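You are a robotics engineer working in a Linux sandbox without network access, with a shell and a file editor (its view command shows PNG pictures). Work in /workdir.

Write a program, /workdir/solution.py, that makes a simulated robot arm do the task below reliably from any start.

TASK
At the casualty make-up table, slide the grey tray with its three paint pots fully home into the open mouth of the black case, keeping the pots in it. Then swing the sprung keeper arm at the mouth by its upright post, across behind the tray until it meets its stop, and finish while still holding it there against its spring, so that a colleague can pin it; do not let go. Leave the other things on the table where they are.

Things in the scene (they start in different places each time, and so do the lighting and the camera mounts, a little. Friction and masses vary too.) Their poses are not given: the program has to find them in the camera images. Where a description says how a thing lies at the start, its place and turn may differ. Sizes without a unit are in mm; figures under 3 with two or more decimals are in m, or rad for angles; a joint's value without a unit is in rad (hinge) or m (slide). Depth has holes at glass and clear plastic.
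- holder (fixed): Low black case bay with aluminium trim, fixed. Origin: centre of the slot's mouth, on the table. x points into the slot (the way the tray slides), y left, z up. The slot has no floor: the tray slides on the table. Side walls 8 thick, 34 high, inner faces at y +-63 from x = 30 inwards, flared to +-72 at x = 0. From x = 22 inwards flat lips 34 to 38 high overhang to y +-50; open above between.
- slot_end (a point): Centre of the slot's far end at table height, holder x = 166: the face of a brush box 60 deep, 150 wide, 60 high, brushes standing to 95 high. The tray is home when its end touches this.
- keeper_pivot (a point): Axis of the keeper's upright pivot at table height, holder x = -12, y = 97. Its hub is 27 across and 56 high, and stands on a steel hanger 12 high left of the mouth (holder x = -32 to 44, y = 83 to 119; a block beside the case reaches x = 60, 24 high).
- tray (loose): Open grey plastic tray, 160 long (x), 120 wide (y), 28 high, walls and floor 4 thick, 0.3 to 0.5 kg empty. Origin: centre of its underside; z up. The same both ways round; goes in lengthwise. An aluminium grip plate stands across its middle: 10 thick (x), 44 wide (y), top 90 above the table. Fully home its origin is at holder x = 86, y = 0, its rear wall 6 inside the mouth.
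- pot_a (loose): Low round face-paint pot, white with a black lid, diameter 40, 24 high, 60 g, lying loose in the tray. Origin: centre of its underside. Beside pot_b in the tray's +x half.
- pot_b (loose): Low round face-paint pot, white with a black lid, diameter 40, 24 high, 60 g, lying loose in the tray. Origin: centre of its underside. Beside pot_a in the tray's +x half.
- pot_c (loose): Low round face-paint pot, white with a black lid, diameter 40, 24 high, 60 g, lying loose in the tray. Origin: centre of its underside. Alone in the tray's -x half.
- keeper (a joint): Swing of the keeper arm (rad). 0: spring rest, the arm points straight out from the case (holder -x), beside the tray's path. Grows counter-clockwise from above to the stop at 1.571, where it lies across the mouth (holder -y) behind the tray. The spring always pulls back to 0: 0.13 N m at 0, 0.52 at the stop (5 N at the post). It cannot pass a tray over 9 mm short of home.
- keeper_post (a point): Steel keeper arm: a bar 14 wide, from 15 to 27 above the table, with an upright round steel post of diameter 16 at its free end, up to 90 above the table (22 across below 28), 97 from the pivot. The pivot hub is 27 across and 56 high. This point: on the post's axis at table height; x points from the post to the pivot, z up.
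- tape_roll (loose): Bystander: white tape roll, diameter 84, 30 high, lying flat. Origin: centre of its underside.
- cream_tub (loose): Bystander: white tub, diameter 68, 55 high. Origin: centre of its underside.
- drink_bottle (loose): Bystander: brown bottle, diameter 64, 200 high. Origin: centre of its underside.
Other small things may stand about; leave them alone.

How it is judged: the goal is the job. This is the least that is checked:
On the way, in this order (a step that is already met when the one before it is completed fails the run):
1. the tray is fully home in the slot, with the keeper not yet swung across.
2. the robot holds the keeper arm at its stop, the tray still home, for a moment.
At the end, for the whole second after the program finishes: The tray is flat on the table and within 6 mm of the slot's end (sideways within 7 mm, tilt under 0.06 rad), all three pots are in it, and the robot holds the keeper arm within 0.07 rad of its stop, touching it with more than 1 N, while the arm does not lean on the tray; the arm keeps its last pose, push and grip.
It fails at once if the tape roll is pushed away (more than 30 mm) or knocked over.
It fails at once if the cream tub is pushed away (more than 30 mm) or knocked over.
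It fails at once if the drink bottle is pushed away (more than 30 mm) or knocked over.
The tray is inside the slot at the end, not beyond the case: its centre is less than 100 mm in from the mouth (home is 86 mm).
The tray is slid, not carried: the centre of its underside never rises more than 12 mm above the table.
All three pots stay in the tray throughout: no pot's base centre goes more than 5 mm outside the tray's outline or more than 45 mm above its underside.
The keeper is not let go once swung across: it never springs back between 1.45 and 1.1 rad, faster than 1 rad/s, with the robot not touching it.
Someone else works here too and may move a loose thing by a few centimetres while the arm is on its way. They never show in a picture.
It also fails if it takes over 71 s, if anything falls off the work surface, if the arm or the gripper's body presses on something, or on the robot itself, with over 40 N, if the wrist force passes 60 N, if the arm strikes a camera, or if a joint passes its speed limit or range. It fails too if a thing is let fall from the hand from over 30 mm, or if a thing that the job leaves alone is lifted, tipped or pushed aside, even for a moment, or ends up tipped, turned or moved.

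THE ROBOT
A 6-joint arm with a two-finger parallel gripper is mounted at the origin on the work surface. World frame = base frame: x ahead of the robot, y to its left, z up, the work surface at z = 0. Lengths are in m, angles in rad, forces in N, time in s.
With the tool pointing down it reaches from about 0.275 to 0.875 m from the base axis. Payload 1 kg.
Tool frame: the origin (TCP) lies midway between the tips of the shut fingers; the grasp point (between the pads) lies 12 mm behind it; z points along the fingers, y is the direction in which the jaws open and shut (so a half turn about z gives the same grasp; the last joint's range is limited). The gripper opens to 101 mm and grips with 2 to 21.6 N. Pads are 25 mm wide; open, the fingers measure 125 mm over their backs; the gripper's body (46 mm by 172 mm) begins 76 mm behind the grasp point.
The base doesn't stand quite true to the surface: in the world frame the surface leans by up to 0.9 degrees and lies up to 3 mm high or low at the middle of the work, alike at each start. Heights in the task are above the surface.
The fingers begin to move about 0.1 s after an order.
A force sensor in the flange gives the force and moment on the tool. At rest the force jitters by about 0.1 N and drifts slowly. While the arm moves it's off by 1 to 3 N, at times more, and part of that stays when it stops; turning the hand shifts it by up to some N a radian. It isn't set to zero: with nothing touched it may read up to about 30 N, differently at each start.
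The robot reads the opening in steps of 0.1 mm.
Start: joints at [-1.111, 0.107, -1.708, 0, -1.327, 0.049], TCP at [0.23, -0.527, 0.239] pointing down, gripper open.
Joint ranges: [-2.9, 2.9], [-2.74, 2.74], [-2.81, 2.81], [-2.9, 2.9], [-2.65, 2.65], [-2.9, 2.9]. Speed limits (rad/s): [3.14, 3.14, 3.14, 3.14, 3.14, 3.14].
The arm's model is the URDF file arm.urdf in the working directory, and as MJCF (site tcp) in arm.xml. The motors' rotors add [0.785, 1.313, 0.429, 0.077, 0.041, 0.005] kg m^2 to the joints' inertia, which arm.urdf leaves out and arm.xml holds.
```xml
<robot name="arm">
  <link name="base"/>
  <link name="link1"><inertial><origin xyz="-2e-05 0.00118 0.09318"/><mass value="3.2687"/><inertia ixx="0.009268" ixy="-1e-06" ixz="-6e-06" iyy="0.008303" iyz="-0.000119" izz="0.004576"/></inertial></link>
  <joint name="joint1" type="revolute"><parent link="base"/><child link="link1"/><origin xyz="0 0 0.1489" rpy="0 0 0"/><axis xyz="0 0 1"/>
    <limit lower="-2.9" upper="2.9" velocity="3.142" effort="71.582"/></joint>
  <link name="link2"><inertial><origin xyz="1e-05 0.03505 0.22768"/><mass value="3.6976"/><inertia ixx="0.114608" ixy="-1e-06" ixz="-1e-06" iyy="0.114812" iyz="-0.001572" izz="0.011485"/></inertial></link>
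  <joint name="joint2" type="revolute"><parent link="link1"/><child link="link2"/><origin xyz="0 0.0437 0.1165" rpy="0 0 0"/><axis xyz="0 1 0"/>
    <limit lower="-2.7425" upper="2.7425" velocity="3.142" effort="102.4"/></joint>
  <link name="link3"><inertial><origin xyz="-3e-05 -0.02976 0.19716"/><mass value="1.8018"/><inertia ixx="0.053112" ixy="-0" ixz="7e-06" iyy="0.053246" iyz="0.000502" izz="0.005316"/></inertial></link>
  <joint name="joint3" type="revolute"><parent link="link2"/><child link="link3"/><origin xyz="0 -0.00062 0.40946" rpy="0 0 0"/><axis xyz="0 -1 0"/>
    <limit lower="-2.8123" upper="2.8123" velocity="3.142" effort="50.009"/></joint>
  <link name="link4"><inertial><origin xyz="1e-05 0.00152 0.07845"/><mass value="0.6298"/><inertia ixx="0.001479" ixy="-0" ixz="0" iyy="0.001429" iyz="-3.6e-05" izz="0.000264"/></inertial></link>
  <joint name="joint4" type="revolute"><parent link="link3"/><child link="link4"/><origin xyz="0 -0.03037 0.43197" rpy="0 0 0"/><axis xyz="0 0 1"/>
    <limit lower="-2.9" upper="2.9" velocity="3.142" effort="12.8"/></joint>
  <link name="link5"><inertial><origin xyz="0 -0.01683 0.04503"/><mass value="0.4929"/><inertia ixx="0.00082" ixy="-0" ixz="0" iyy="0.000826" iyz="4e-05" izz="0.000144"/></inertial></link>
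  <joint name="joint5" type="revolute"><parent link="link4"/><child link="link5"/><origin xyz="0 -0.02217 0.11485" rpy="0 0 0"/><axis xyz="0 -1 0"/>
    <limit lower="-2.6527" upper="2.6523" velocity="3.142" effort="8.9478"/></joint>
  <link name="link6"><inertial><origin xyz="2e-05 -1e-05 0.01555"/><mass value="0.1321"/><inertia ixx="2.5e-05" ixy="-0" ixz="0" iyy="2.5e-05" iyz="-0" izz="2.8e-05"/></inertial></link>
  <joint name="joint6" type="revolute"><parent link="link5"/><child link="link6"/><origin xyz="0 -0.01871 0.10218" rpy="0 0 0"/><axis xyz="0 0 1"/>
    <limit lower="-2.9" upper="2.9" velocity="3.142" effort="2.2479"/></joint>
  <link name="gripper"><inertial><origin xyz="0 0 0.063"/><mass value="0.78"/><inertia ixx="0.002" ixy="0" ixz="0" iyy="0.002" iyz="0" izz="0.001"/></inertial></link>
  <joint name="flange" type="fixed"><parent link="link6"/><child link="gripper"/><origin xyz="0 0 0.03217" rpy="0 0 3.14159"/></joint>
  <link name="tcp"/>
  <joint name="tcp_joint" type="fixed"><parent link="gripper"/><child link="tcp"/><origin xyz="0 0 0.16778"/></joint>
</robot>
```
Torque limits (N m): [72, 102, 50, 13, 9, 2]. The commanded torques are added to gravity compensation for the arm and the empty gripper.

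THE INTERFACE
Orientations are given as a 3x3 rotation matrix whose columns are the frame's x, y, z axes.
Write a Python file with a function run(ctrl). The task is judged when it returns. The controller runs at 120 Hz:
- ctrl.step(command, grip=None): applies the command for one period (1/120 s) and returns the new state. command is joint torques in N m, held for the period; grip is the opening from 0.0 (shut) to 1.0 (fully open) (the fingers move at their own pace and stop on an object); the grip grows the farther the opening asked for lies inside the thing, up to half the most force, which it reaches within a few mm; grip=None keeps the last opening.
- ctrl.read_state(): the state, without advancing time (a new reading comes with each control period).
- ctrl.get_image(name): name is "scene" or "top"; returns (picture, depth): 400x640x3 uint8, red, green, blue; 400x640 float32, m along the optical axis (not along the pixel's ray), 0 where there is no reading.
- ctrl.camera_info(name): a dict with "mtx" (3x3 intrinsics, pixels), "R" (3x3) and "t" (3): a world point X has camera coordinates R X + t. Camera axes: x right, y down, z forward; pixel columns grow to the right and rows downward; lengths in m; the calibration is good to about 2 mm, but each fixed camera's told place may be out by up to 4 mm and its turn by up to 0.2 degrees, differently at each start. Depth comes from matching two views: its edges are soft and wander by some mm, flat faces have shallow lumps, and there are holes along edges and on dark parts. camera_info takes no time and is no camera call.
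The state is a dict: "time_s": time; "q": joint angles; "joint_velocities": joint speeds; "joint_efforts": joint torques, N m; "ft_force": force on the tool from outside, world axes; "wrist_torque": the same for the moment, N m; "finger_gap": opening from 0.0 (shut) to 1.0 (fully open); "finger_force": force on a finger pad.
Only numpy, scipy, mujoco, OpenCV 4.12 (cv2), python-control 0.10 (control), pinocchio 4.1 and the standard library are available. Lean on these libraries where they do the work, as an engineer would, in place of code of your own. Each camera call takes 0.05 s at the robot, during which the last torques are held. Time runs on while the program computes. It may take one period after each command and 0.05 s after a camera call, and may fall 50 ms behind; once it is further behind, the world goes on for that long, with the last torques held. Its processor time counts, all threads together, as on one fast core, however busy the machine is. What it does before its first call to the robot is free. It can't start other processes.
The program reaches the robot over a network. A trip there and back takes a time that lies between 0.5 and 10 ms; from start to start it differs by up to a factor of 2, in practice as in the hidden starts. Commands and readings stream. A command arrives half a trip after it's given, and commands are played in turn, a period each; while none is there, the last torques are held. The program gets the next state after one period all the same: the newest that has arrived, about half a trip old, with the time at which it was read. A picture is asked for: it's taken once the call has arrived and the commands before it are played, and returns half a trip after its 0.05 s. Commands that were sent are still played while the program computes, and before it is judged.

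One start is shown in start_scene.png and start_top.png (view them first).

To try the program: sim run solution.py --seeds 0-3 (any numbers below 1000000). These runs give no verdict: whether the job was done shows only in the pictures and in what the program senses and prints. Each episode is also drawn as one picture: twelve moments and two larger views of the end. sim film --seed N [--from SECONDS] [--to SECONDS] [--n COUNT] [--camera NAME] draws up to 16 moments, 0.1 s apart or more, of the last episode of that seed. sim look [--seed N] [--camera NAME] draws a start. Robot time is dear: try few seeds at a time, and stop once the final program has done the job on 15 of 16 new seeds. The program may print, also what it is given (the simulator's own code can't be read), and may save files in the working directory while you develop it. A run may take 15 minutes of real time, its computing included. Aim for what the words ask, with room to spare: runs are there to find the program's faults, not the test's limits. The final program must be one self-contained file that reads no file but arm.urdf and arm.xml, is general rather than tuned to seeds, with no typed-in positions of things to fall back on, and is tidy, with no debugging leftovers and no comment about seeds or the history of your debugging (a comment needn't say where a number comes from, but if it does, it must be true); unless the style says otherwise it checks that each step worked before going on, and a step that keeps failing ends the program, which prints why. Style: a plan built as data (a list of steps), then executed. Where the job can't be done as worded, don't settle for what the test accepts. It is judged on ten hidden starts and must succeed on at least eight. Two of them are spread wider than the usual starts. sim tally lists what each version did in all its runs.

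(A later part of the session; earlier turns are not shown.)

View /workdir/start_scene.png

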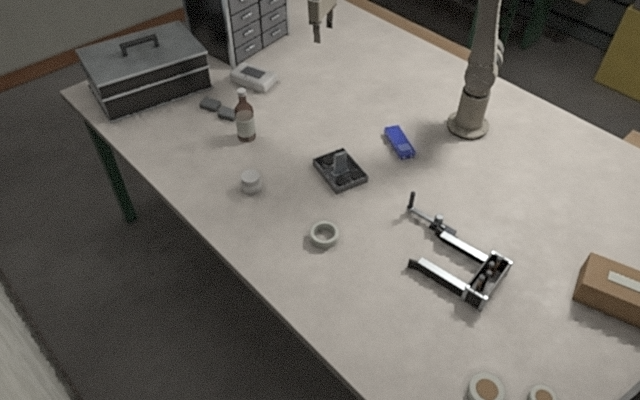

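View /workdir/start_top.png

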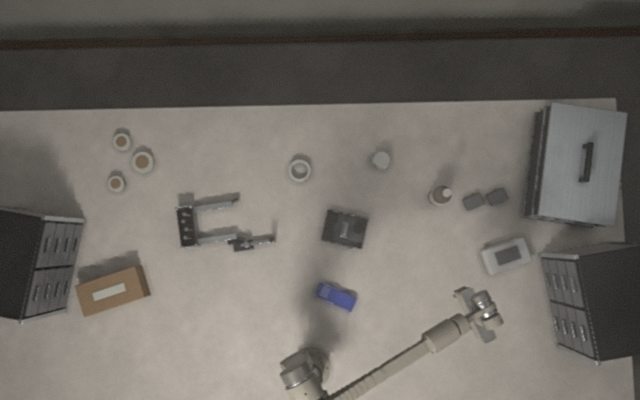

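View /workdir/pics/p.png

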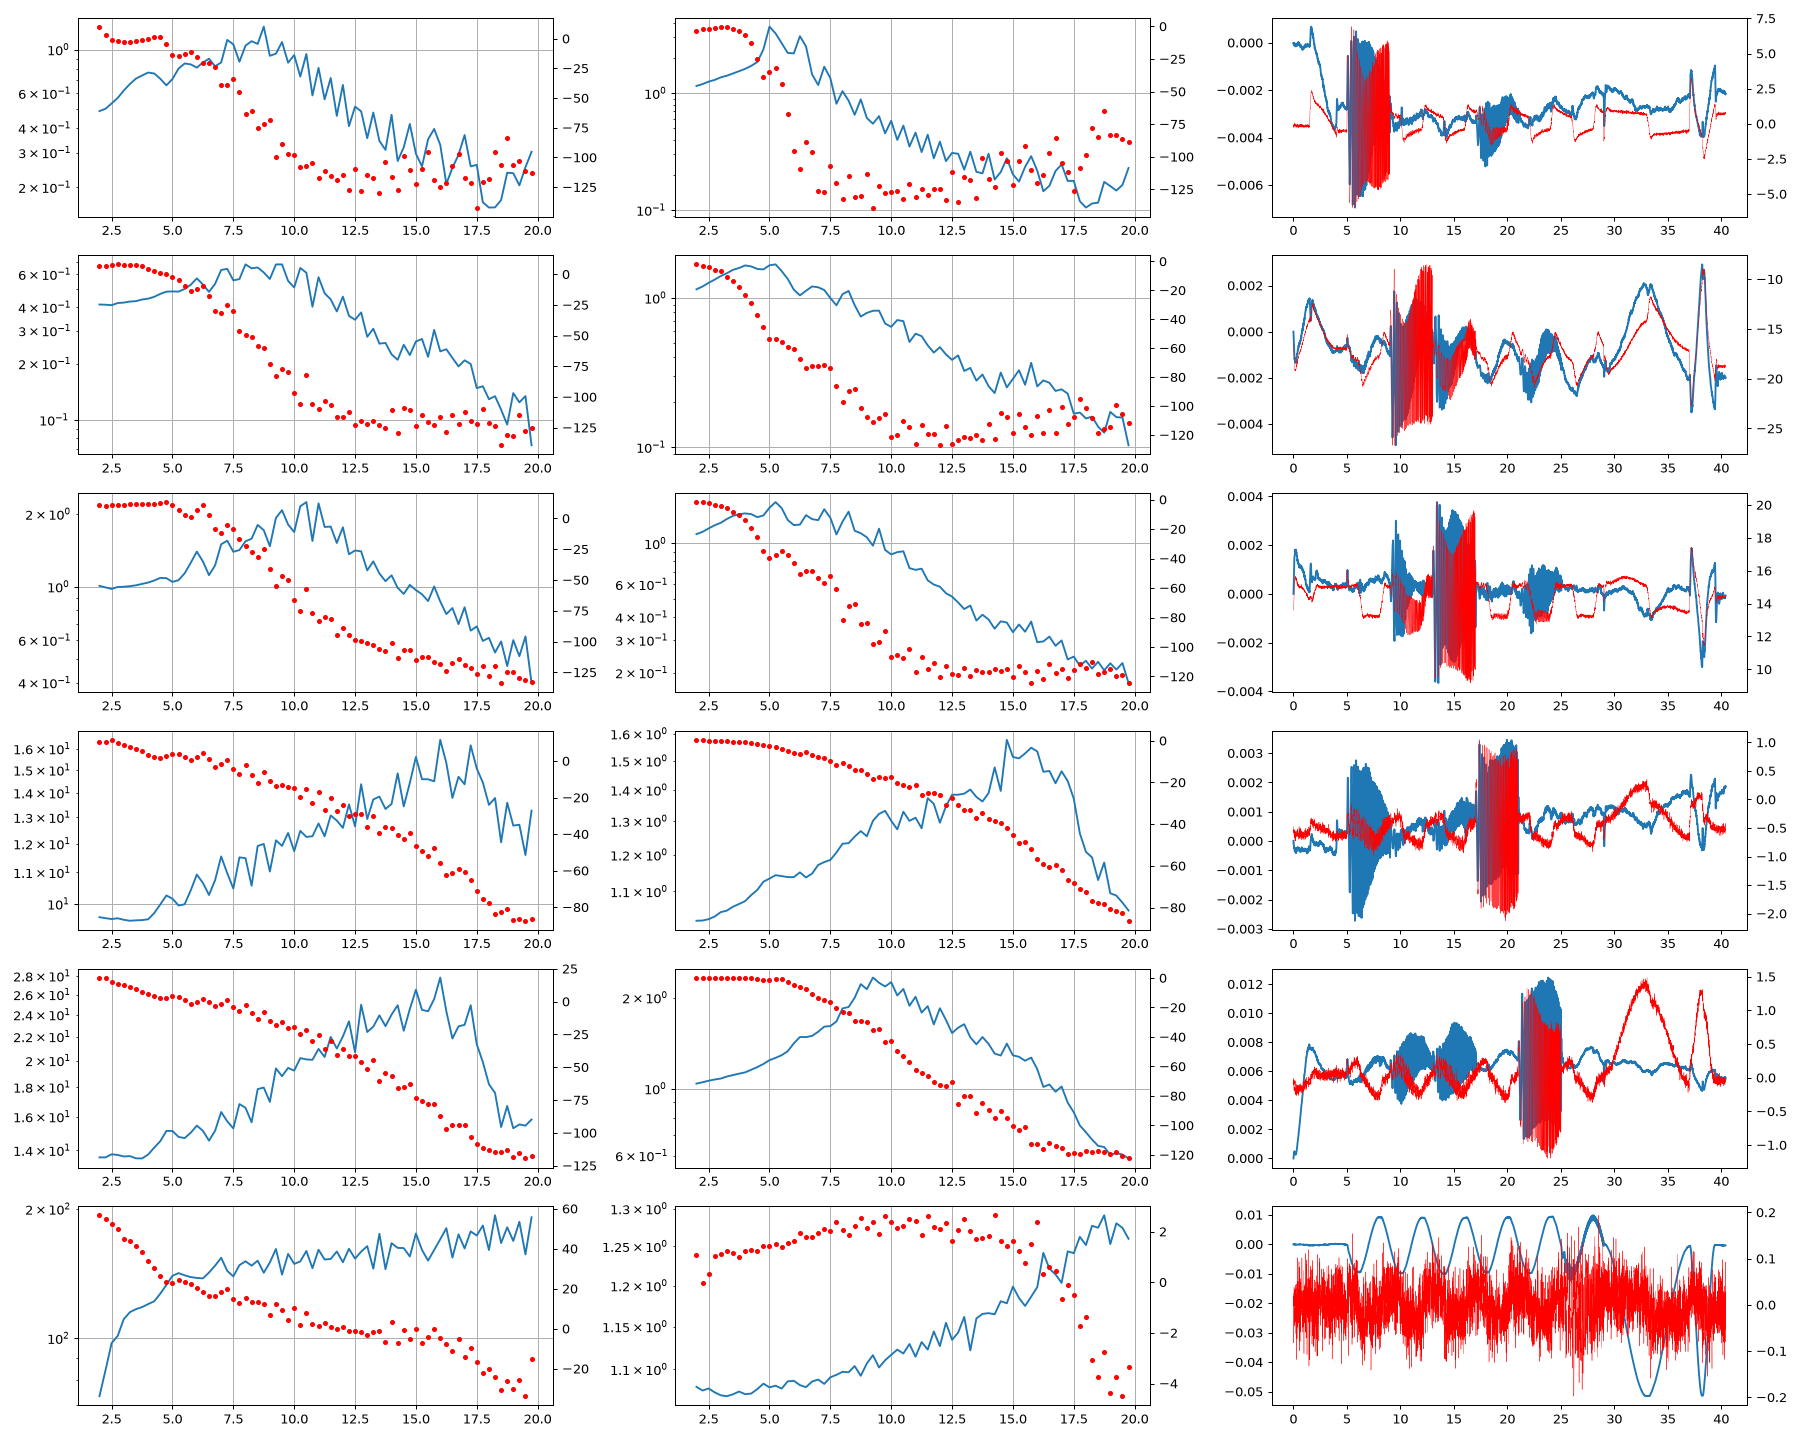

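```bash
cd /workdir; python3 -c "
import mujoco;print(mujoco.__version__,mujoco.mj_multiRay.__doc__)"
cat > part_vision.py <<'E'
import cv2
import mujoco
import numpy as np
from scipy.interpolate import CubicSpline
from scipy.ndimage import map_coordinates
from scipy.optimize import least_squares
from scipy.sparse import coo_matrix
from scipy.sparse.csgraph import dijkstra
from scipy.spatial.transform import Rotation

cv2.setNumThreads(1)
MM = 1e-3


class StepFailed(Exception):
    """A step did not have the effect it should have had."""


# ------------------------------------------------------------------ geometry
# A planar pose is (x, y, yaw) on the table.

TRAY_HALF = np.array([80, 60]) * MM
TRAY_HOME = np.array([86 * MM, 0, 0])
PIVOT = np.array([-12, 97]) * MM
KEEPER_LENGTH = 97 * MM
KEEPER_STOP = 1.571


def wrap(angle, period=2 * np.pi):
    return (angle + period / 2) % period - period / 2


def rot2(yaw):
    c, s = np.cos(yaw), np.sin(yaw)
    return np.array([[c, -s], [s, c]])


def compose(pose, local):
    return np.r_[pose[:2] + rot2(pose[2]) @ local[:2], pose[2] + local[2]]


def relative(pose, other):
    return np.r_[(other[:2] - pose[:2]) @ rot2(pose[2]), other[2] - pose[2]]


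class Table:
    """The work surface z = a x + b y + c."""

    def __init__(self, abc):
        self.abc = np.asarray(abc)
        normal = np.r_[-self.abc[:2], 1.0]
        self.normal = normal / np.linalg.norm(normal)
        self.lean = Rotation.from_rotvec(np.cross([0, 0, 1], self.normal)).as_matrix()

    def height(self, points):
        return points[..., 2] - points[..., :2] @ self.abc[:2] - self.abc[2]

    def frame(self, pose, height=0.0):
        """World position and axes of a planar pose, lifted by a height."""
        foot = np.r_[pose[:2], self.abc @ [pose[0], pose[1], 1]]
        axes = np.eye(3)
        axes[:2, :2] = rot2(pose[2])
        return foot + height * self.normal, self.lean @ axes


def box(x0, x1, y0, y1, z0, z1, loose=False):
    return (f'<geom type="box" group="{int(loose)}" size="{(x1 - x0) / 2} {abs(y1 - y0) / 2} '
            f'{(z1 - z0) / 2}" pos="{(x0 + x1) / 2} {(y0 + y1) / 2} {(z0 + z1) / 2}"/>')


def column(x, y, diameter, z0, z1):
    return (f'<geom type="cylinder" size="{diameter / 2} {(z1 - z0) / 2}" '
            f'pos="{x} {y} {(z0 + z1) / 2}"/>')


def wall(x0, y0, x1, y1, thickness, height):
    return (f'<geom type="box" size="{height / 2} {thickness / 2}" '
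            f'fromto="{x0} {y0} {height / 2} {x1} {y1} {height / 2}"/>')


class Shape:
    """A thing's solid model in mm; 'loose' boxes mark room that its contents may fill."""

    def __init__(self, name, geoms, symmetry):
        self.name, self.symmetry = name, symmetry
        self.model = mujoco.MjModel.from_xml_string(
            f'<mujoco><worldbody><geom type="plane" size="0 0 1"/>{"".join(geoms)}'
            '</worldbody></mujoco>')
        self.data = mujoco.MjData(self.model)
        mujoco.mj_forward(self.model, self.data)

    def heights(self, eye, rays, filled):
        """Height at which each ray from the eye meets the shape or the table (own frame, m)."""
        flat = np.ascontiguousarray(rays.reshape(-1, 3))
        hit, reach = np.zeros(len(flat), np.int32), np.zeros(len(flat))
        groups = np.array([1, filled, 0, 0, 0, 0], np.uint8)
        mujoco.mj_multiRay(self.model, self.data, eye / MM, flat.ravel(), groups, True, -1,
                           hit, reach, None, len(flat), 1e9)
        return (eye[2] + reach * MM * flat[:, 2]).reshape(rays.shape[:-1]).astype(np.float32)

    def plan_view(self, cell, filled):
        """Heights from straight above, on a square grid centred on the origin, indexed [x, y]."""
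        ticks = np.arange(-round(0.26 / cell), round(0.26 / cell) + 1) * cell
        x, y = np.meshgrid(ticks, ticks, indexing="ij")
        far = 100.0
        return self.heights(np.array([0, 0, far]), np.dstack([x / far, y / far, -np.ones_like(x)]),
                            filled)


HOLDER = Shape("case", [
    *(geom for s in (1, -1) for geom in (
        box(30, 166, 63 * s, 71 * s, 0, 34), wall(0, 76 * s, 30, 67 * s, 8, 34),
        box(22, 166, 50 * s, 71 * s, 34, 38), box(166, 226, 70 * s, 75 * s, 0, 60))),
    box(166, 171, -75, 75, 0, 60), box(221, 226, -75, 75, 0, 60),
    box(171, 221, -70, 70, 0, 60, loose=True), box(182, 210, -60, 60, 0, 95, loose=True),
    box(-32, 44, 83, 119, 0, 12), box(20, 60, 71, 95, 0, 24, loose=True),
    column(-12, 97, 27, 0, 56), box(-109, -12, 90, 104, 15, 27),
    column(-109, 97, 22, 15, 28), column(-109, 97, 16, 28, 90)], symmetry=2 * np.pi)

TRAY = Shape("tray", [
    box(-80, 80, -60, 60, 0, 4), box(-5, 5, -22, 22, 0, 90),
    box(-80, 80, 56, 60, 0, 28), box(-80, 80, -60, -56, 0, 28),
    box(76, 80, -60, 60, 0, 28), box(-80, -76, -60, 60, 0, 28),
    box(-76, 76, -56, 56, 0, 28, loose=True)], symmetry=np.pi)


# -------------------------------------------------------------------- vision

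CELL = 4 * MM
MAP_ORIGIN = np.array([0.16, -0.76])
MAP_XY = MAP_ORIGIN + CELL * np.dstack(np.mgrid[:210, :380])
DEPTH_BLUR = 1.3        # px, softness of the depth pictures' edges
STANDS_OUT = 11 * MM    # anything higher than this is not the table


def blur(image, sigma):
    return cv2.GaussianBlur(image.astype(np.float32), (0, 0), sigma)


def grow(mask, radius):
    disc = cv2.getStructuringElement(cv2.MORPH_ELLIPSE, (2 * radius + 1,) * 2)
    return cv2.dilate(mask.astype(np.uint8), disc) > 0


def without_specks(mask, least):
    _, labels, stats, _ = cv2.connectedComponentsWithStats(mask.astype(np.uint8))
    return mask & (stats[labels, cv2.CC_STAT_AREA] >= least)


class View:
    """Several depth pictures of one camera, averaged and turned into heights over the table."""

    def __init__(self, info, depths, table=None):
        self.mtx, self.R, self.t = (np.asarray(info[key]) for key in ("mtx", "R", "t"))
        self.eye = -self.R.T @ self.t
        count = np.sum([depth > 0 for depth in depths], axis=0)
        self.valid = 2 * count >= len(depths)
        depth = np.sum(depths, axis=0) / np.maximum(count, 1)
        rows, cols = np.indices(depth.shape)
        self.points = self.eye + self.rays(cols, rows) * depth[..., None]
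        self.table = table or self.fit_table()
        self.height = np.where(self.valid, self.table.height(self.points), 0).astype(np.float32)

    def rays(self, cols, rows):
        return np.dstack([cols, rows, np.ones_like(cols)]) @ (np.linalg.inv(self.mtx).T @ self.R)

    def project(self, points):
        pixels = (points @ self.R.T + self.t) @ self.mtx.T
        return pixels[..., :2] / pixels[..., 2:]

    def fit_table(self):
        points = self.points[::2, ::2][self.valid[::2, ::2]]
        points = points[(np.hypot(*points[:, :2].T) < 0.9) & (points[:, 0] > 0.1)
                        & (np.abs(points[:, 2]) < 0.035)]
        if len(points) < 1000:
            raise StepFailed("a camera does not see the table")
        design = np.c_[points[:, :2], np.ones(len(points))]
        keep = np.ones(len(points), bool)
        for _ in range(5):
            abc = np.linalg.lstsq(design[keep], points[keep, 2], rcond=None)[0]
            error = points[:, 2] - design @ abc
            keep = np.abs(error) < 2.5 * error[keep].std()
        return Table(abc)

    def on_map(self, image, outside):
        """A picture sampled where each map cell's spot of table appears in it."""
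        spots = np.dstack([MAP_XY, MAP_XY @ self.table.abc[:2] + self.table.abc[2]])
        return cv2.remap(image.astype(np.float32), self.project(spots).astype(np.float32), None,
                         cv2.INTER_LINEAR, borderValue=outside)

    def height_map(self):
        """Mean height of the points over each map cell."""
        cells = np.rint((self.points[self.valid][:, :2] - MAP_ORIGIN) / CELL)
        bins = [np.arange(n + 1) - 0.5 for n in MAP_XY.shape[:2]]
        total = np.histogram2d(*cells.T, bins, weights=self.height[self.valid].clip(-0.02, 0.3))[0]
        return blur(total, 0.8) / np.maximum(blur(np.histogram2d(*cells.T, bins)[0], 0.8), 1e-3)

    def covered(self):
        """Map cells where something other than bare table is seen; glass leaves holes."""
        standing = np.abs(blur(self.height, 1.0)) > STANDS_OUT
        holes = without_specks(~self.valid, 25)
        return self.on_map(without_specks(standing | holes, 25), 1.0) > 0.5


def search(shape, height_map):
    """The pose on the map grid at which the shape best explains the heights."""
    empty, filled = shape.plan_view(CELL, False), shape.plan_view(CELL, True)
    template = blur(0.7 * empty + 0.3 * filled, DEPTH_BLUR)
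    weight = grow(filled > MM, 4).astype(np.float32)
    rows, cols = np.nonzero(weight)
    middle = len(weight) // 2
    half = int(np.hypot(rows - middle, cols - middle).max())
    heights = height_map.clip(0, 0.12)
    best_cost, best = np.inf, None
    for yaw in np.arange(0, shape.symmetry, np.radians(6)):
        turn = cv2.getRotationMatrix2D((middle, middle), np.degrees(yaw), 1)
        turn[:, 2] += half - middle
        w, wt = (cv2.warpAffine(image, turn, (2 * half + 1,) * 2)
                 for image in (weight, weight * template))
        cost = cv2.filter2D(heights ** 2, -1, w) - 2 * cv2.filter2D(heights, -1, wt)
        cell = np.unravel_index(cost.argmin(), cost.shape)
        if cost[cell] < best_cost:
            best_cost, best = cost[cell], np.r_[MAP_XY[cell], yaw]
    return best


def fit(shape, view, guess, hidden=None):
    """Refine a pose by comparing the shape's rendered heights with a view.

    Returns the pose and the share of the shape's expected relief that the view confirms.
    """
    plan = shape.plan_view(CELL, True)
    cells = np.argwhere(plan > MM)
    solid = np.c_[(cells - len(plan) // 2) * CELL, plan[plan > MM]]
    origin, axes = view.table.frame(guess)
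    outline = view.project(origin + np.r_[solid, solid * [1, 1, 0]] @ axes.T)
    low = np.maximum(outline.min(axis=0).astype(int) - 7, 0)
    high = np.minimum(outline.max(axis=0).astype(int) + 8, view.height.shape[::-1])
    if np.any(high - low < 15):
        raise StepFailed(f"the {shape.name} is outside a camera's picture")
    window = np.s_[low[1]:high[1], low[0]:high[0]]
    rows, cols = np.mgrid[window]
    dither = np.random.default_rng(0).uniform(-0.5, 0.5, (2, *rows.shape))
    rays = view.rays(cols + dither[0], rows + dither[1])

    def render(pose):
        origin, axes = view.table.frame(pose)
        eye, local = (view.eye - origin) @ axes, rays @ axes
        return [blur(shape.heights(eye, local, filled), DEPTH_BLUR) for filled in (False, True)]

    use = grow(render(guess)[1] > 3 * MM, 3) & view.valid[window]
    if hidden is not None:
        use &= ~hidden[window]
    if use.sum() < 200:
        raise StepFailed(f"the {shape.name} is hidden")
    seen = view.height[window][use]
    unit = np.array([MM, MM, 0.01])

    def misfit(x):
        empty, filled = render(guess + x[:3] * unit)
        height = seen - x[3] * MM
        return (height - height.clip(empty[use], filled[use])).astype(float) / MM

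    def slopes(x):
        return np.array([misfit(x + dx) - misfit(x - dx) for dx in np.eye(4)]).T / 2

    result = least_squares(misfit, np.full(4, 1.5), slopes, loss="cauchy", f_scale=6.0,
                           max_nfev=8, xtol=0.02)
    pose = guess + result.x[:3] * unit
    relief = render(pose)[0][use] / MM
    return pose, 1 - np.sum(np.minimum(np.abs(result.fun), relief) ** 2) / np.sum(relief ** 2)
E
cat > tv.py <<'E'
import pickle,time,sys
from part_vision import *
import part_vision as V
out=[]
for k in range(8):
    d=pickle.load(open(f'data/cap{k}.pkl','rb'));t0=time.process_time()
    vs={n:View(d[n+'_info'],[a[1] for a in d[n]]) for n in('top','scene')}
    H=vs['top'].height_map();t1=time.process_time();R={}
    for sh in(HOLDER,TRAY):
        t1=time.process_time();g=search(sh,H);t2=time.process_time()
        r=[fit(sh,v,g) for v in vs.values()];t3=time.process_time()
        r2=[fit(sh,v,x[0]) for v,x in zip(vs.values(),r)]
        f=lambda p:(p*[1e3,1e3,57.3]).round(1)
        print(k,sh.name,f(g),f(r[0][0]),'scene-top',f(r[1][0]-r[0][0]),'refit',[f(a[0]-b[0]) for a,b in zip(r,r2)],round(r[0][1],2),round(r[1][1],2),round(t2-t1,2),round(t3-t2,2));R[sh.name]=r[0][0]
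    print('   R00',d['top_info']['R'][0,0],'tray in holder',f(relative(R['case'],R['tray'])))
    im=cv2.applyColorMap(np.clip((H+.02)/.12*255,0,255).astype(np.uint8),cv2.COLORMAP_TURBO);c=vs['top'].covered();im[c&(H<.011)]=255
    out.append(cv2.resize(im[:180,60:300][::-1,::-1],None,fx=2.5,fy=2.5))
cv2.imwrite('pics/z.png',np.vstack([np.hstack(out[i:i+2]) for i in range(0,8,2)]))
E
OMP_NUM_THREADS=1 python3 tv.py
```

View /workdir/pics/z.png

```text
3.10.0 mj_multiRay(m: mujoco._structs.MjModel, d: mujoco._structs.MjData, pnt: typing.Annotated[numpy.typing.NDArray[numpy.float64], "[3, 1]"], vec: typing.Annotated[numpy.typing.NDArray[numpy.float64], "[m, 1]"], geomgroup: typing.Annotated[numpy.typing.NDArray[numpy.uint8], "[6, 1]"] | None, flg_static: bool, bodyexclude: typing.SupportsInt | typing.SupportsIndex, geomid: typing.Annotated[numpy.typing.NDArray[numpy.int32], "[m, 1]", "flags.writeable"], dist: typing.Annotated[numpy.typing.NDArray[numpy.float64], "[m, 1]", "flags.writeable"], normal: typing.Annotated[numpy.typing.NDArray[numpy.float64], "[m, 1]", "flags.writeable"] | None, nray: typing.SupportsInt | typing.SupportsIndex, cutoff: typing.SupportsFloat | typing.SupportsIndex) -> None

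Intersect multiple rays emanating from a single point, compute normals if given. Similar semantics to mj_ray, but vec, normal and dist are arrays. Geoms further than cutoff are ignored.

0 case [648.  96. 102.] [648.4  91.5 103.1] scene-top [ 4.7 -6.4 -0.1] refit [array([-0. , -0.6, -0.1]), array([-0.5, -0.3,  0.1])] 0.91 0.97 0.6 0.33
0 tray [ 584. -200.   84.] [ 583.6 -199.5   83.5] scene-top [ 7.6 -5.6  3. ] refit [array([-0.1, -0.1,  0.5]), array([ 0.4, -0. ,  1.1])] 0.96 0.99 0.24 0.17
   R00 -0.020133111676621476 tray in holder [-268.9  128.9  -19.6]
1 case [616.  56.  78.] [611.8  52.3  76.6] scene-top [-9.8  3.9 -0.4] refit [array([-0.1, -0.1, -0.2]), array([-0.1,  0.1,  0. ])] 0.93 0.97 0.52 0.35
1 tray [ 584. -244.  102.] [ 582.4 -241.7  102.3] scene-top [-8.9  1.6 -1.3] refit [array([-1.3, -0. , -0.9]), array([-0.5, -0.1, -0.2])] 0.97 0.99 0.26 0.13
   R00 -0.005935897615084986 tray in holder [-292.8  -39.8   25.7]
2 case [584. 124.  78.] [581.5 119.2  78.6] scene-top [-9.1  6.8 -0.1] refit [array([-0.2, -0.2,  0.1]), array([-0.3, -0.4, -0.1])] 0.92 0.97 0.64 0.36
2 tray [ 640. -176.   72.] [ 638.2 -176.3   69.9] scene-top [-6.1  5.4 -0.6] refit [array([ 0.1,  0.5, -0.7]), array([-0.3, -0.7, -0.3])] 0.95 0.99 0.25 0.13
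   R00 0.014713241477811828 tray in holder [-278.5 -114.    -8.7]
3 case [616. 140.  90.] [617.4 137.9  92.2] scene-top [-0.7  6.5 -0.1] refit [array([-0.3,  0.3,  0.1]), array([-0.1, -0.3, -0.1])] 0.93 0.96 0.53 0.37
3 tray [ 428. -208.   72.] [ 430.  -206.9   72.8] scene-top [-0.8  1.7  0.9] refit [array([-1.2,  0.3, -0.9]), array([ 0. , -0.9, -0.7])] 0.97 0.99 0.26 0.19
   R00 0.023313662950904434 tray in holder [-337.5  200.4  -19.3]
4 case [556.  64.  84.] [555.8  58.6  83.5] scene-top [ 1.1 -0.3  0.6] refit [array([-0.4, -0.3, -0.1]), array([-0.2, -0.3, -0.2])] 0.88 0.97 0.51 0.35
4 tray [ 420. -280.   66.] [ 422.1 -279.6   68. ] scene-top [ 3.6 -3.7 -0.3] refit [array([-0.8,  0.4,  0.2]), array([ 0. ,  0.7, -0.8])] 0.98 0.98 0.24 0.12
   R00 -0.014946065809035517 tray in holder [-351.1   94.3  -15.5]
5 case [664.   8.  78.] [661.2   3.4  77.5] scene-top [3.7 7.1 0.9] refit [array([ 0.3, -0.1,  0.1]), array([-0.9, -0. , -0.2])] 0.92 0.97 0.51 0.3
5 tray [ 544. -312.   72.] [ 540.2 -306.4   71.7] scene-top [6.9 1.1 2.1] refit [array([-0.6,  1.4, -0.3]), array([-0.2, -0.4, -0.5])] 0.96 0.99 0.23 0.15
   R00 0.013423658614422506 tray in holder [-328.7   51.    -5.8]
6 case [532. 196.  90.] [529.  188.5  86.9] scene-top [ 3.3  6.2 -0.6] refit [array([-0.2, -0.2, -0.1]), array([-0.8,  0.4, -0.3])] 0.92 0.97 0.57 0.33
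6 tray [ 576. -216.   84.] [ 577.  -214.9   83.1] scene-top [ 3.8  5.  -0.4] refit [array([ 0.8, -0.2, -0.3]), array([-0.3, -0.2, -0.6])] 0.96 0.99 0.27 0.15
   R00 0.011883878279902782 tray in holder [-400.2  -70.    -3.8]
7 case [632. 104.  84.] [631.  100.7  82.5] scene-top [-5.   3.8 -0.5] refit [array([-0.4, -0.2, -0.1]), array([ 0.2, -0. ,  0. ])] 0.92 0.97 0.56 0.26
7 tray [ 572. -276.  102.] [ 568.5 -274.5  104. ] scene-top [-8.4  3.5  0.5] refit [array([ 0. ,  0.7, -0.9]), array([-0.4, -1.1,  0.1])] 0.97 0.97 0.24 0.13
   R00 0.02891176988121789 tray in holder [-380.2   12.7   21.6]
```

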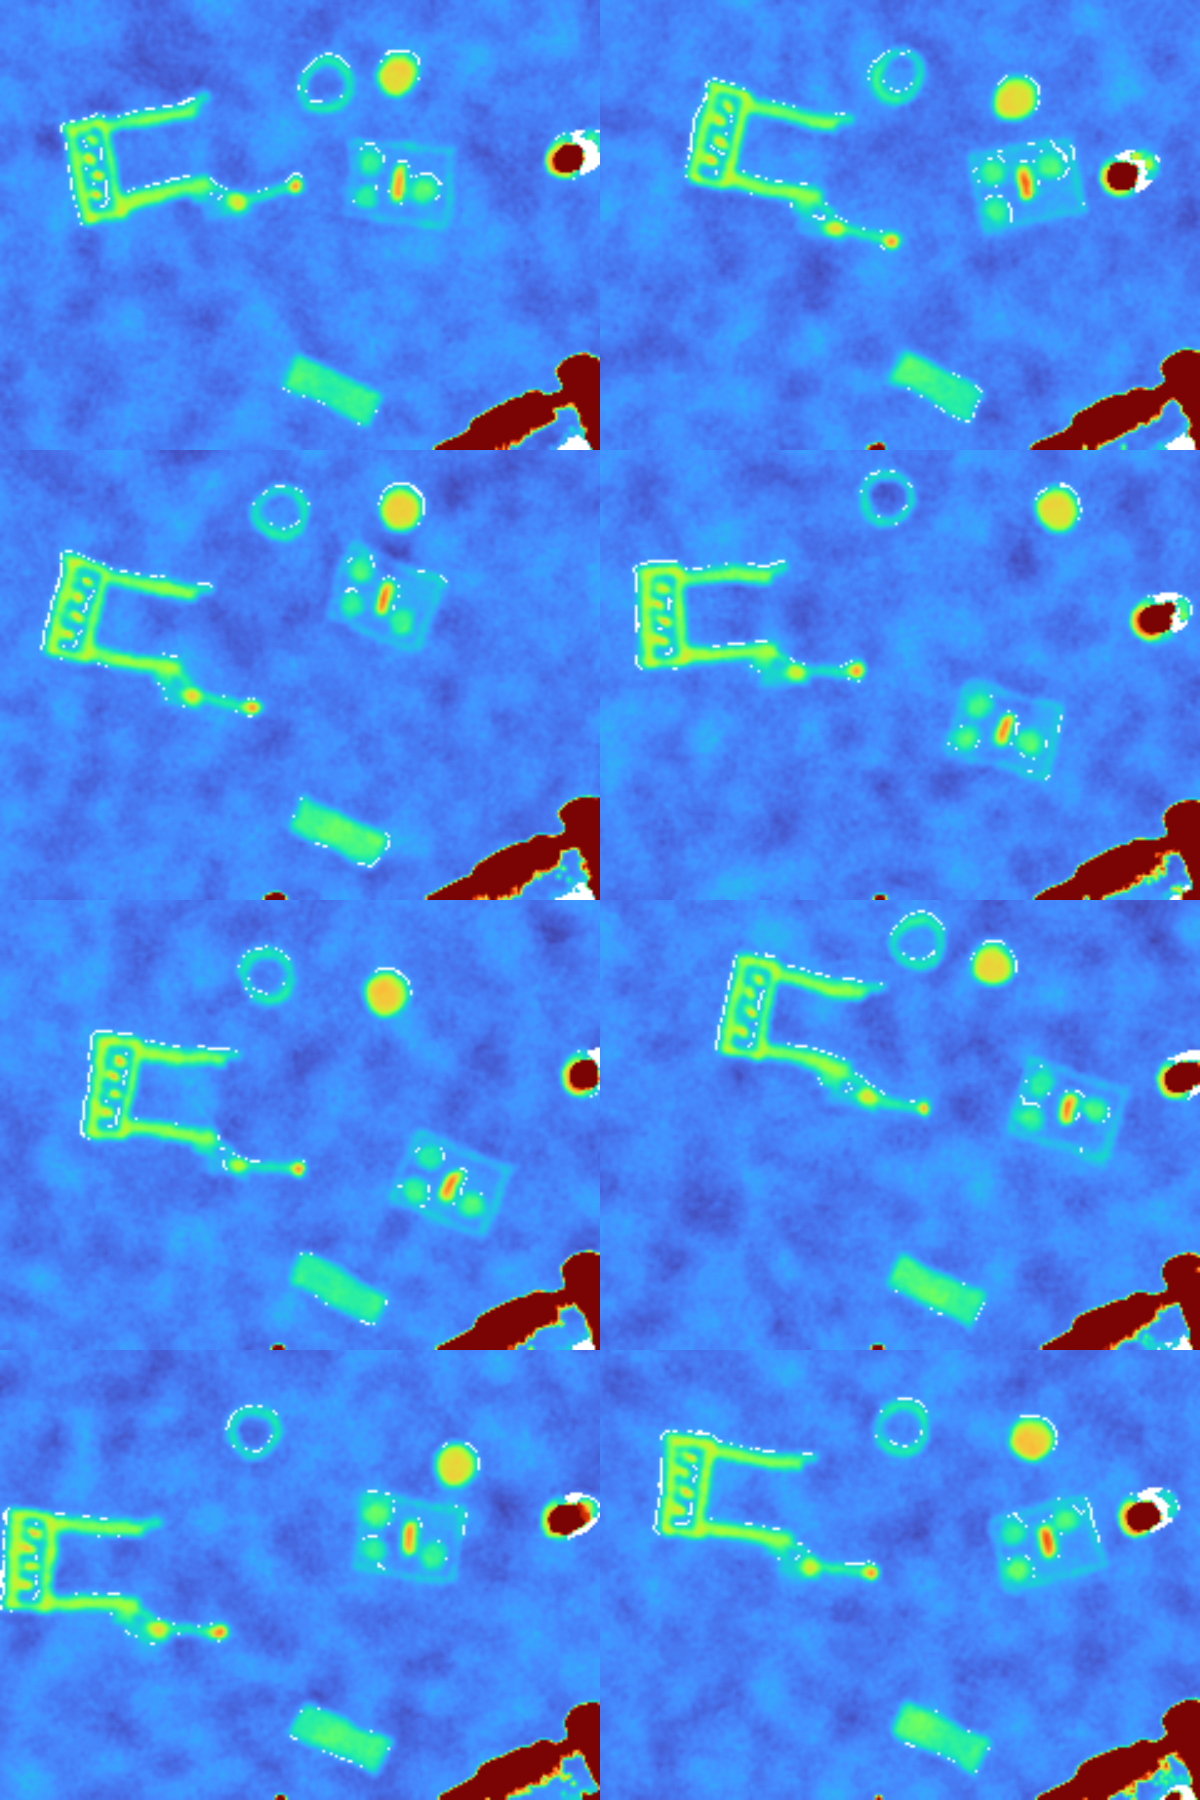

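```bash
cd /workdir; cat > tv2.py <<'E'
import pickle
from part_vision import *
ring=[wall(37*np.cos(a),37*np.sin(a),37*np.cos(a+np.pi/8),37*np.sin(a+np.pi/8),10,30) for a in np.arange(16)*np.pi/8]
TAPE=Shape('tape',ring,.01);TUB=Shape('tub',[column(0,0,68,0,55)],.01)
for k in range(8):
    d=pickle.load(open(f'data/cap{k}.pkl','rb'))
    vs={n:View(d[n+'_info'],[a[1] for a in d[n]]) for n in('top','scene')}
    H=vs['top'].height_map();g=search(HOLDER,H);hs=[fit(HOLDER,v,g)[0] for v in vs.values()]
    for sh,r in((TAPE,42),(TUB,34)):
        g=search(sh,H);o=[]
        for v,h in zip(vs.values(),hs):
            p,s=fit(sh,v,g);p=relative(h,p)[:2]*1e3;o+=[p.round(1),round(s,2),'gap',(np.hypot(*(p-[-109,97]))-11-r).round(1)]
        print(k,sh.name,(g[:2]*1e3).round(),*o)
E
python3 tv2.py; time sim look --seed 8 --camera top; sim tally
```

```text
0 tape [780. 628.] [ 493.9 -250.4] 0.81 gap 642.8 [ 504.8 -253.7] 0.86 gap 653.9
0 tub [ 760. -200.] [-307.1  -40.4] 0.95 gap 196.1 [-305.1  -43.8] 0.97 gap 196.4
1 tape [788. 628.] [601.7 -40.3] 0.79 gap 670.8 [605.  -43.9] 0.85 gap 674.7
1 tub [ 720. -228.] [-244.8 -165.8] 0.97 gap 250.9 [-244.6 -174.4] 0.98 gap 258.3
2 tape [788. 620.] [ 531.6 -105.4] 0.8 gap 618.8 [ 538.9 -111.1] 0.8 gap 627.5
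2 tub [ 784. -204.] [-275.5 -259.4] 0.97 gap 348.4 [-273.  -265.9] 0.98 gap 353.3
3 tape [780. 616.] [ 475.8 -181.9] 0.74 gap 594.9 [ 476.7 -192. ] 0.83 gap 600.1
3 tub [ 784. -292.] [-434.5 -144.7] 0.96 gap 360.4 [-434.9 -149.1] 0.99 gap 363.4
4 tape [780. 628.] [ 591.3 -160.2] 0.78 gap 693.0 [ 593.5 -168.5] 0.92 gap 698.0
4 tub [ 728. -180.] [-217.1 -197.4] 0.96 gap 268.7 [-216.9 -195.9] 0.98 gap 267.1
5 tape [776. 620.] [624.9  21.1] 0.82 gap 684.8 [631.    4.8] 0.81 gap 692.7
5 tub [ 772. -188.] [-164.5 -146.4] 0.95 gap 204.7 [-161.7 -150.6] 0.98 gap 208.1
6 tape [776. 616.] [ 442.3 -225.5] 0.8 gap 585.7 [ 452.5 -224.5] 0.84 gap 594.0
6 tub [ 692. -292.] [-467.1 -186.1] 0.96 gap 411.5 [-465.4 -196.8] 0.98 gap 416.8
7 tape [780. 620.] [536.4 -77.6] 0.83 gap 615.6 [546.6 -86.2] 0.87 gap 627.7
7 tub [ 736. -252.] [-335.4 -148.2] 0.96 gap 288.7 [-336.7 -150.7] 0.98 gap 291.5
picture: /workdir/pics/look_1.png
version 1, cap.py: 8 runs, on seeds 0-7; peak wrist force 2 N, highest fall 0 mm, largest shift of a thing to be left alone 0 mm
version 2, sysid.py: 1 runs, on seeds 0; peak wrist force 0 N, highest fall 0 mm, largest shift of a thing to be left alone 0 mm
version 3, sysid.py: 1 runs, on seeds 0; peak wrist force 3 N, highest fall 0 mm, largest shift of a thing to be left alone 0 mm
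version 4, sysid.py: 1 runs, on seeds 0; peak wrist force 3 N, highest fall 0 mm, largest shift of a thing to be left alone 0 mm
The program as it stands hasn't run.

real	0m1.386s
user	0m0.022s
sys	0m0.008s
```

```bash
cd /workdir; sed -i 's/g=search(sh,H);o=\[\]/H2=H.copy();H2[:,270:]=0;H2[:110]=0;g=search(sh,H2);o=[]/' tv2.py; python3 tv2.py | grep tape; mkdir -p looks; for s in $(seq 8 55); do p=$(sim look --seed $s --camera top | awk '{print $2}'); mv $p looks/$s.png; done; python3 -c "
import cv2,numpy as np
ims=[]
for s in range(8,56):
    im=cv2.imread(f'looks/{s}.png'); 
    if s==8:print(im.shape)
    im=cv2.resize(im,(640,400))[130:310,170:470].copy();cv2.putText(im,str(s),(3,14),0,.5,(0,0,255));ims.append(im)
cv2.imwrite('pics/z.png',np.vstack([np.hstack(ims[i:i+6]) for i in range(0,48,6)]))"
```

View /workdir/pics/z.png

```text
0 tape [740. -84.] [-192.1  -48.9] 0.83 gap 114.9 [-190.   -44.8] 0.87 gap 110.3
1 tape [756. -36.] [ -49.  -159.3] 0.85 gap 210.2 [ -56.3 -162.2] 0.87 gap 211.5
2 tape [776. -12.] [ -90.4 -216.7] 0.88 gap 261.2 [ -91.2 -221.9] 0.86 gap 266.4
3 tape [ 640. -624.] [-763.3   10.2] 0.65 gap 607.0 [-774.6   21.4] 0.67 gap 616.9
4 tape [756.  12.] [ -23.2 -201.9] 0.85 gap 257.9 [ -24.9 -202.6] 0.87 gap 258.2
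5 tape [812. -72.] [ -39.3 -165.3] 0.85 gap 218.4 [ -45.9 -161.4] 0.9 gap 213.1
6 tape [748.  32.] [-145.3 -228.8] 0.84 gap 274.8 [-145.8 -226.2] 0.88 gap 272.3
7 tape [752. -48.] [-133.7 -139.8] 0.85 gap 185.1 [-128.6 -142. ] 0.89 gap 186.8
(400, 640, 3)
```

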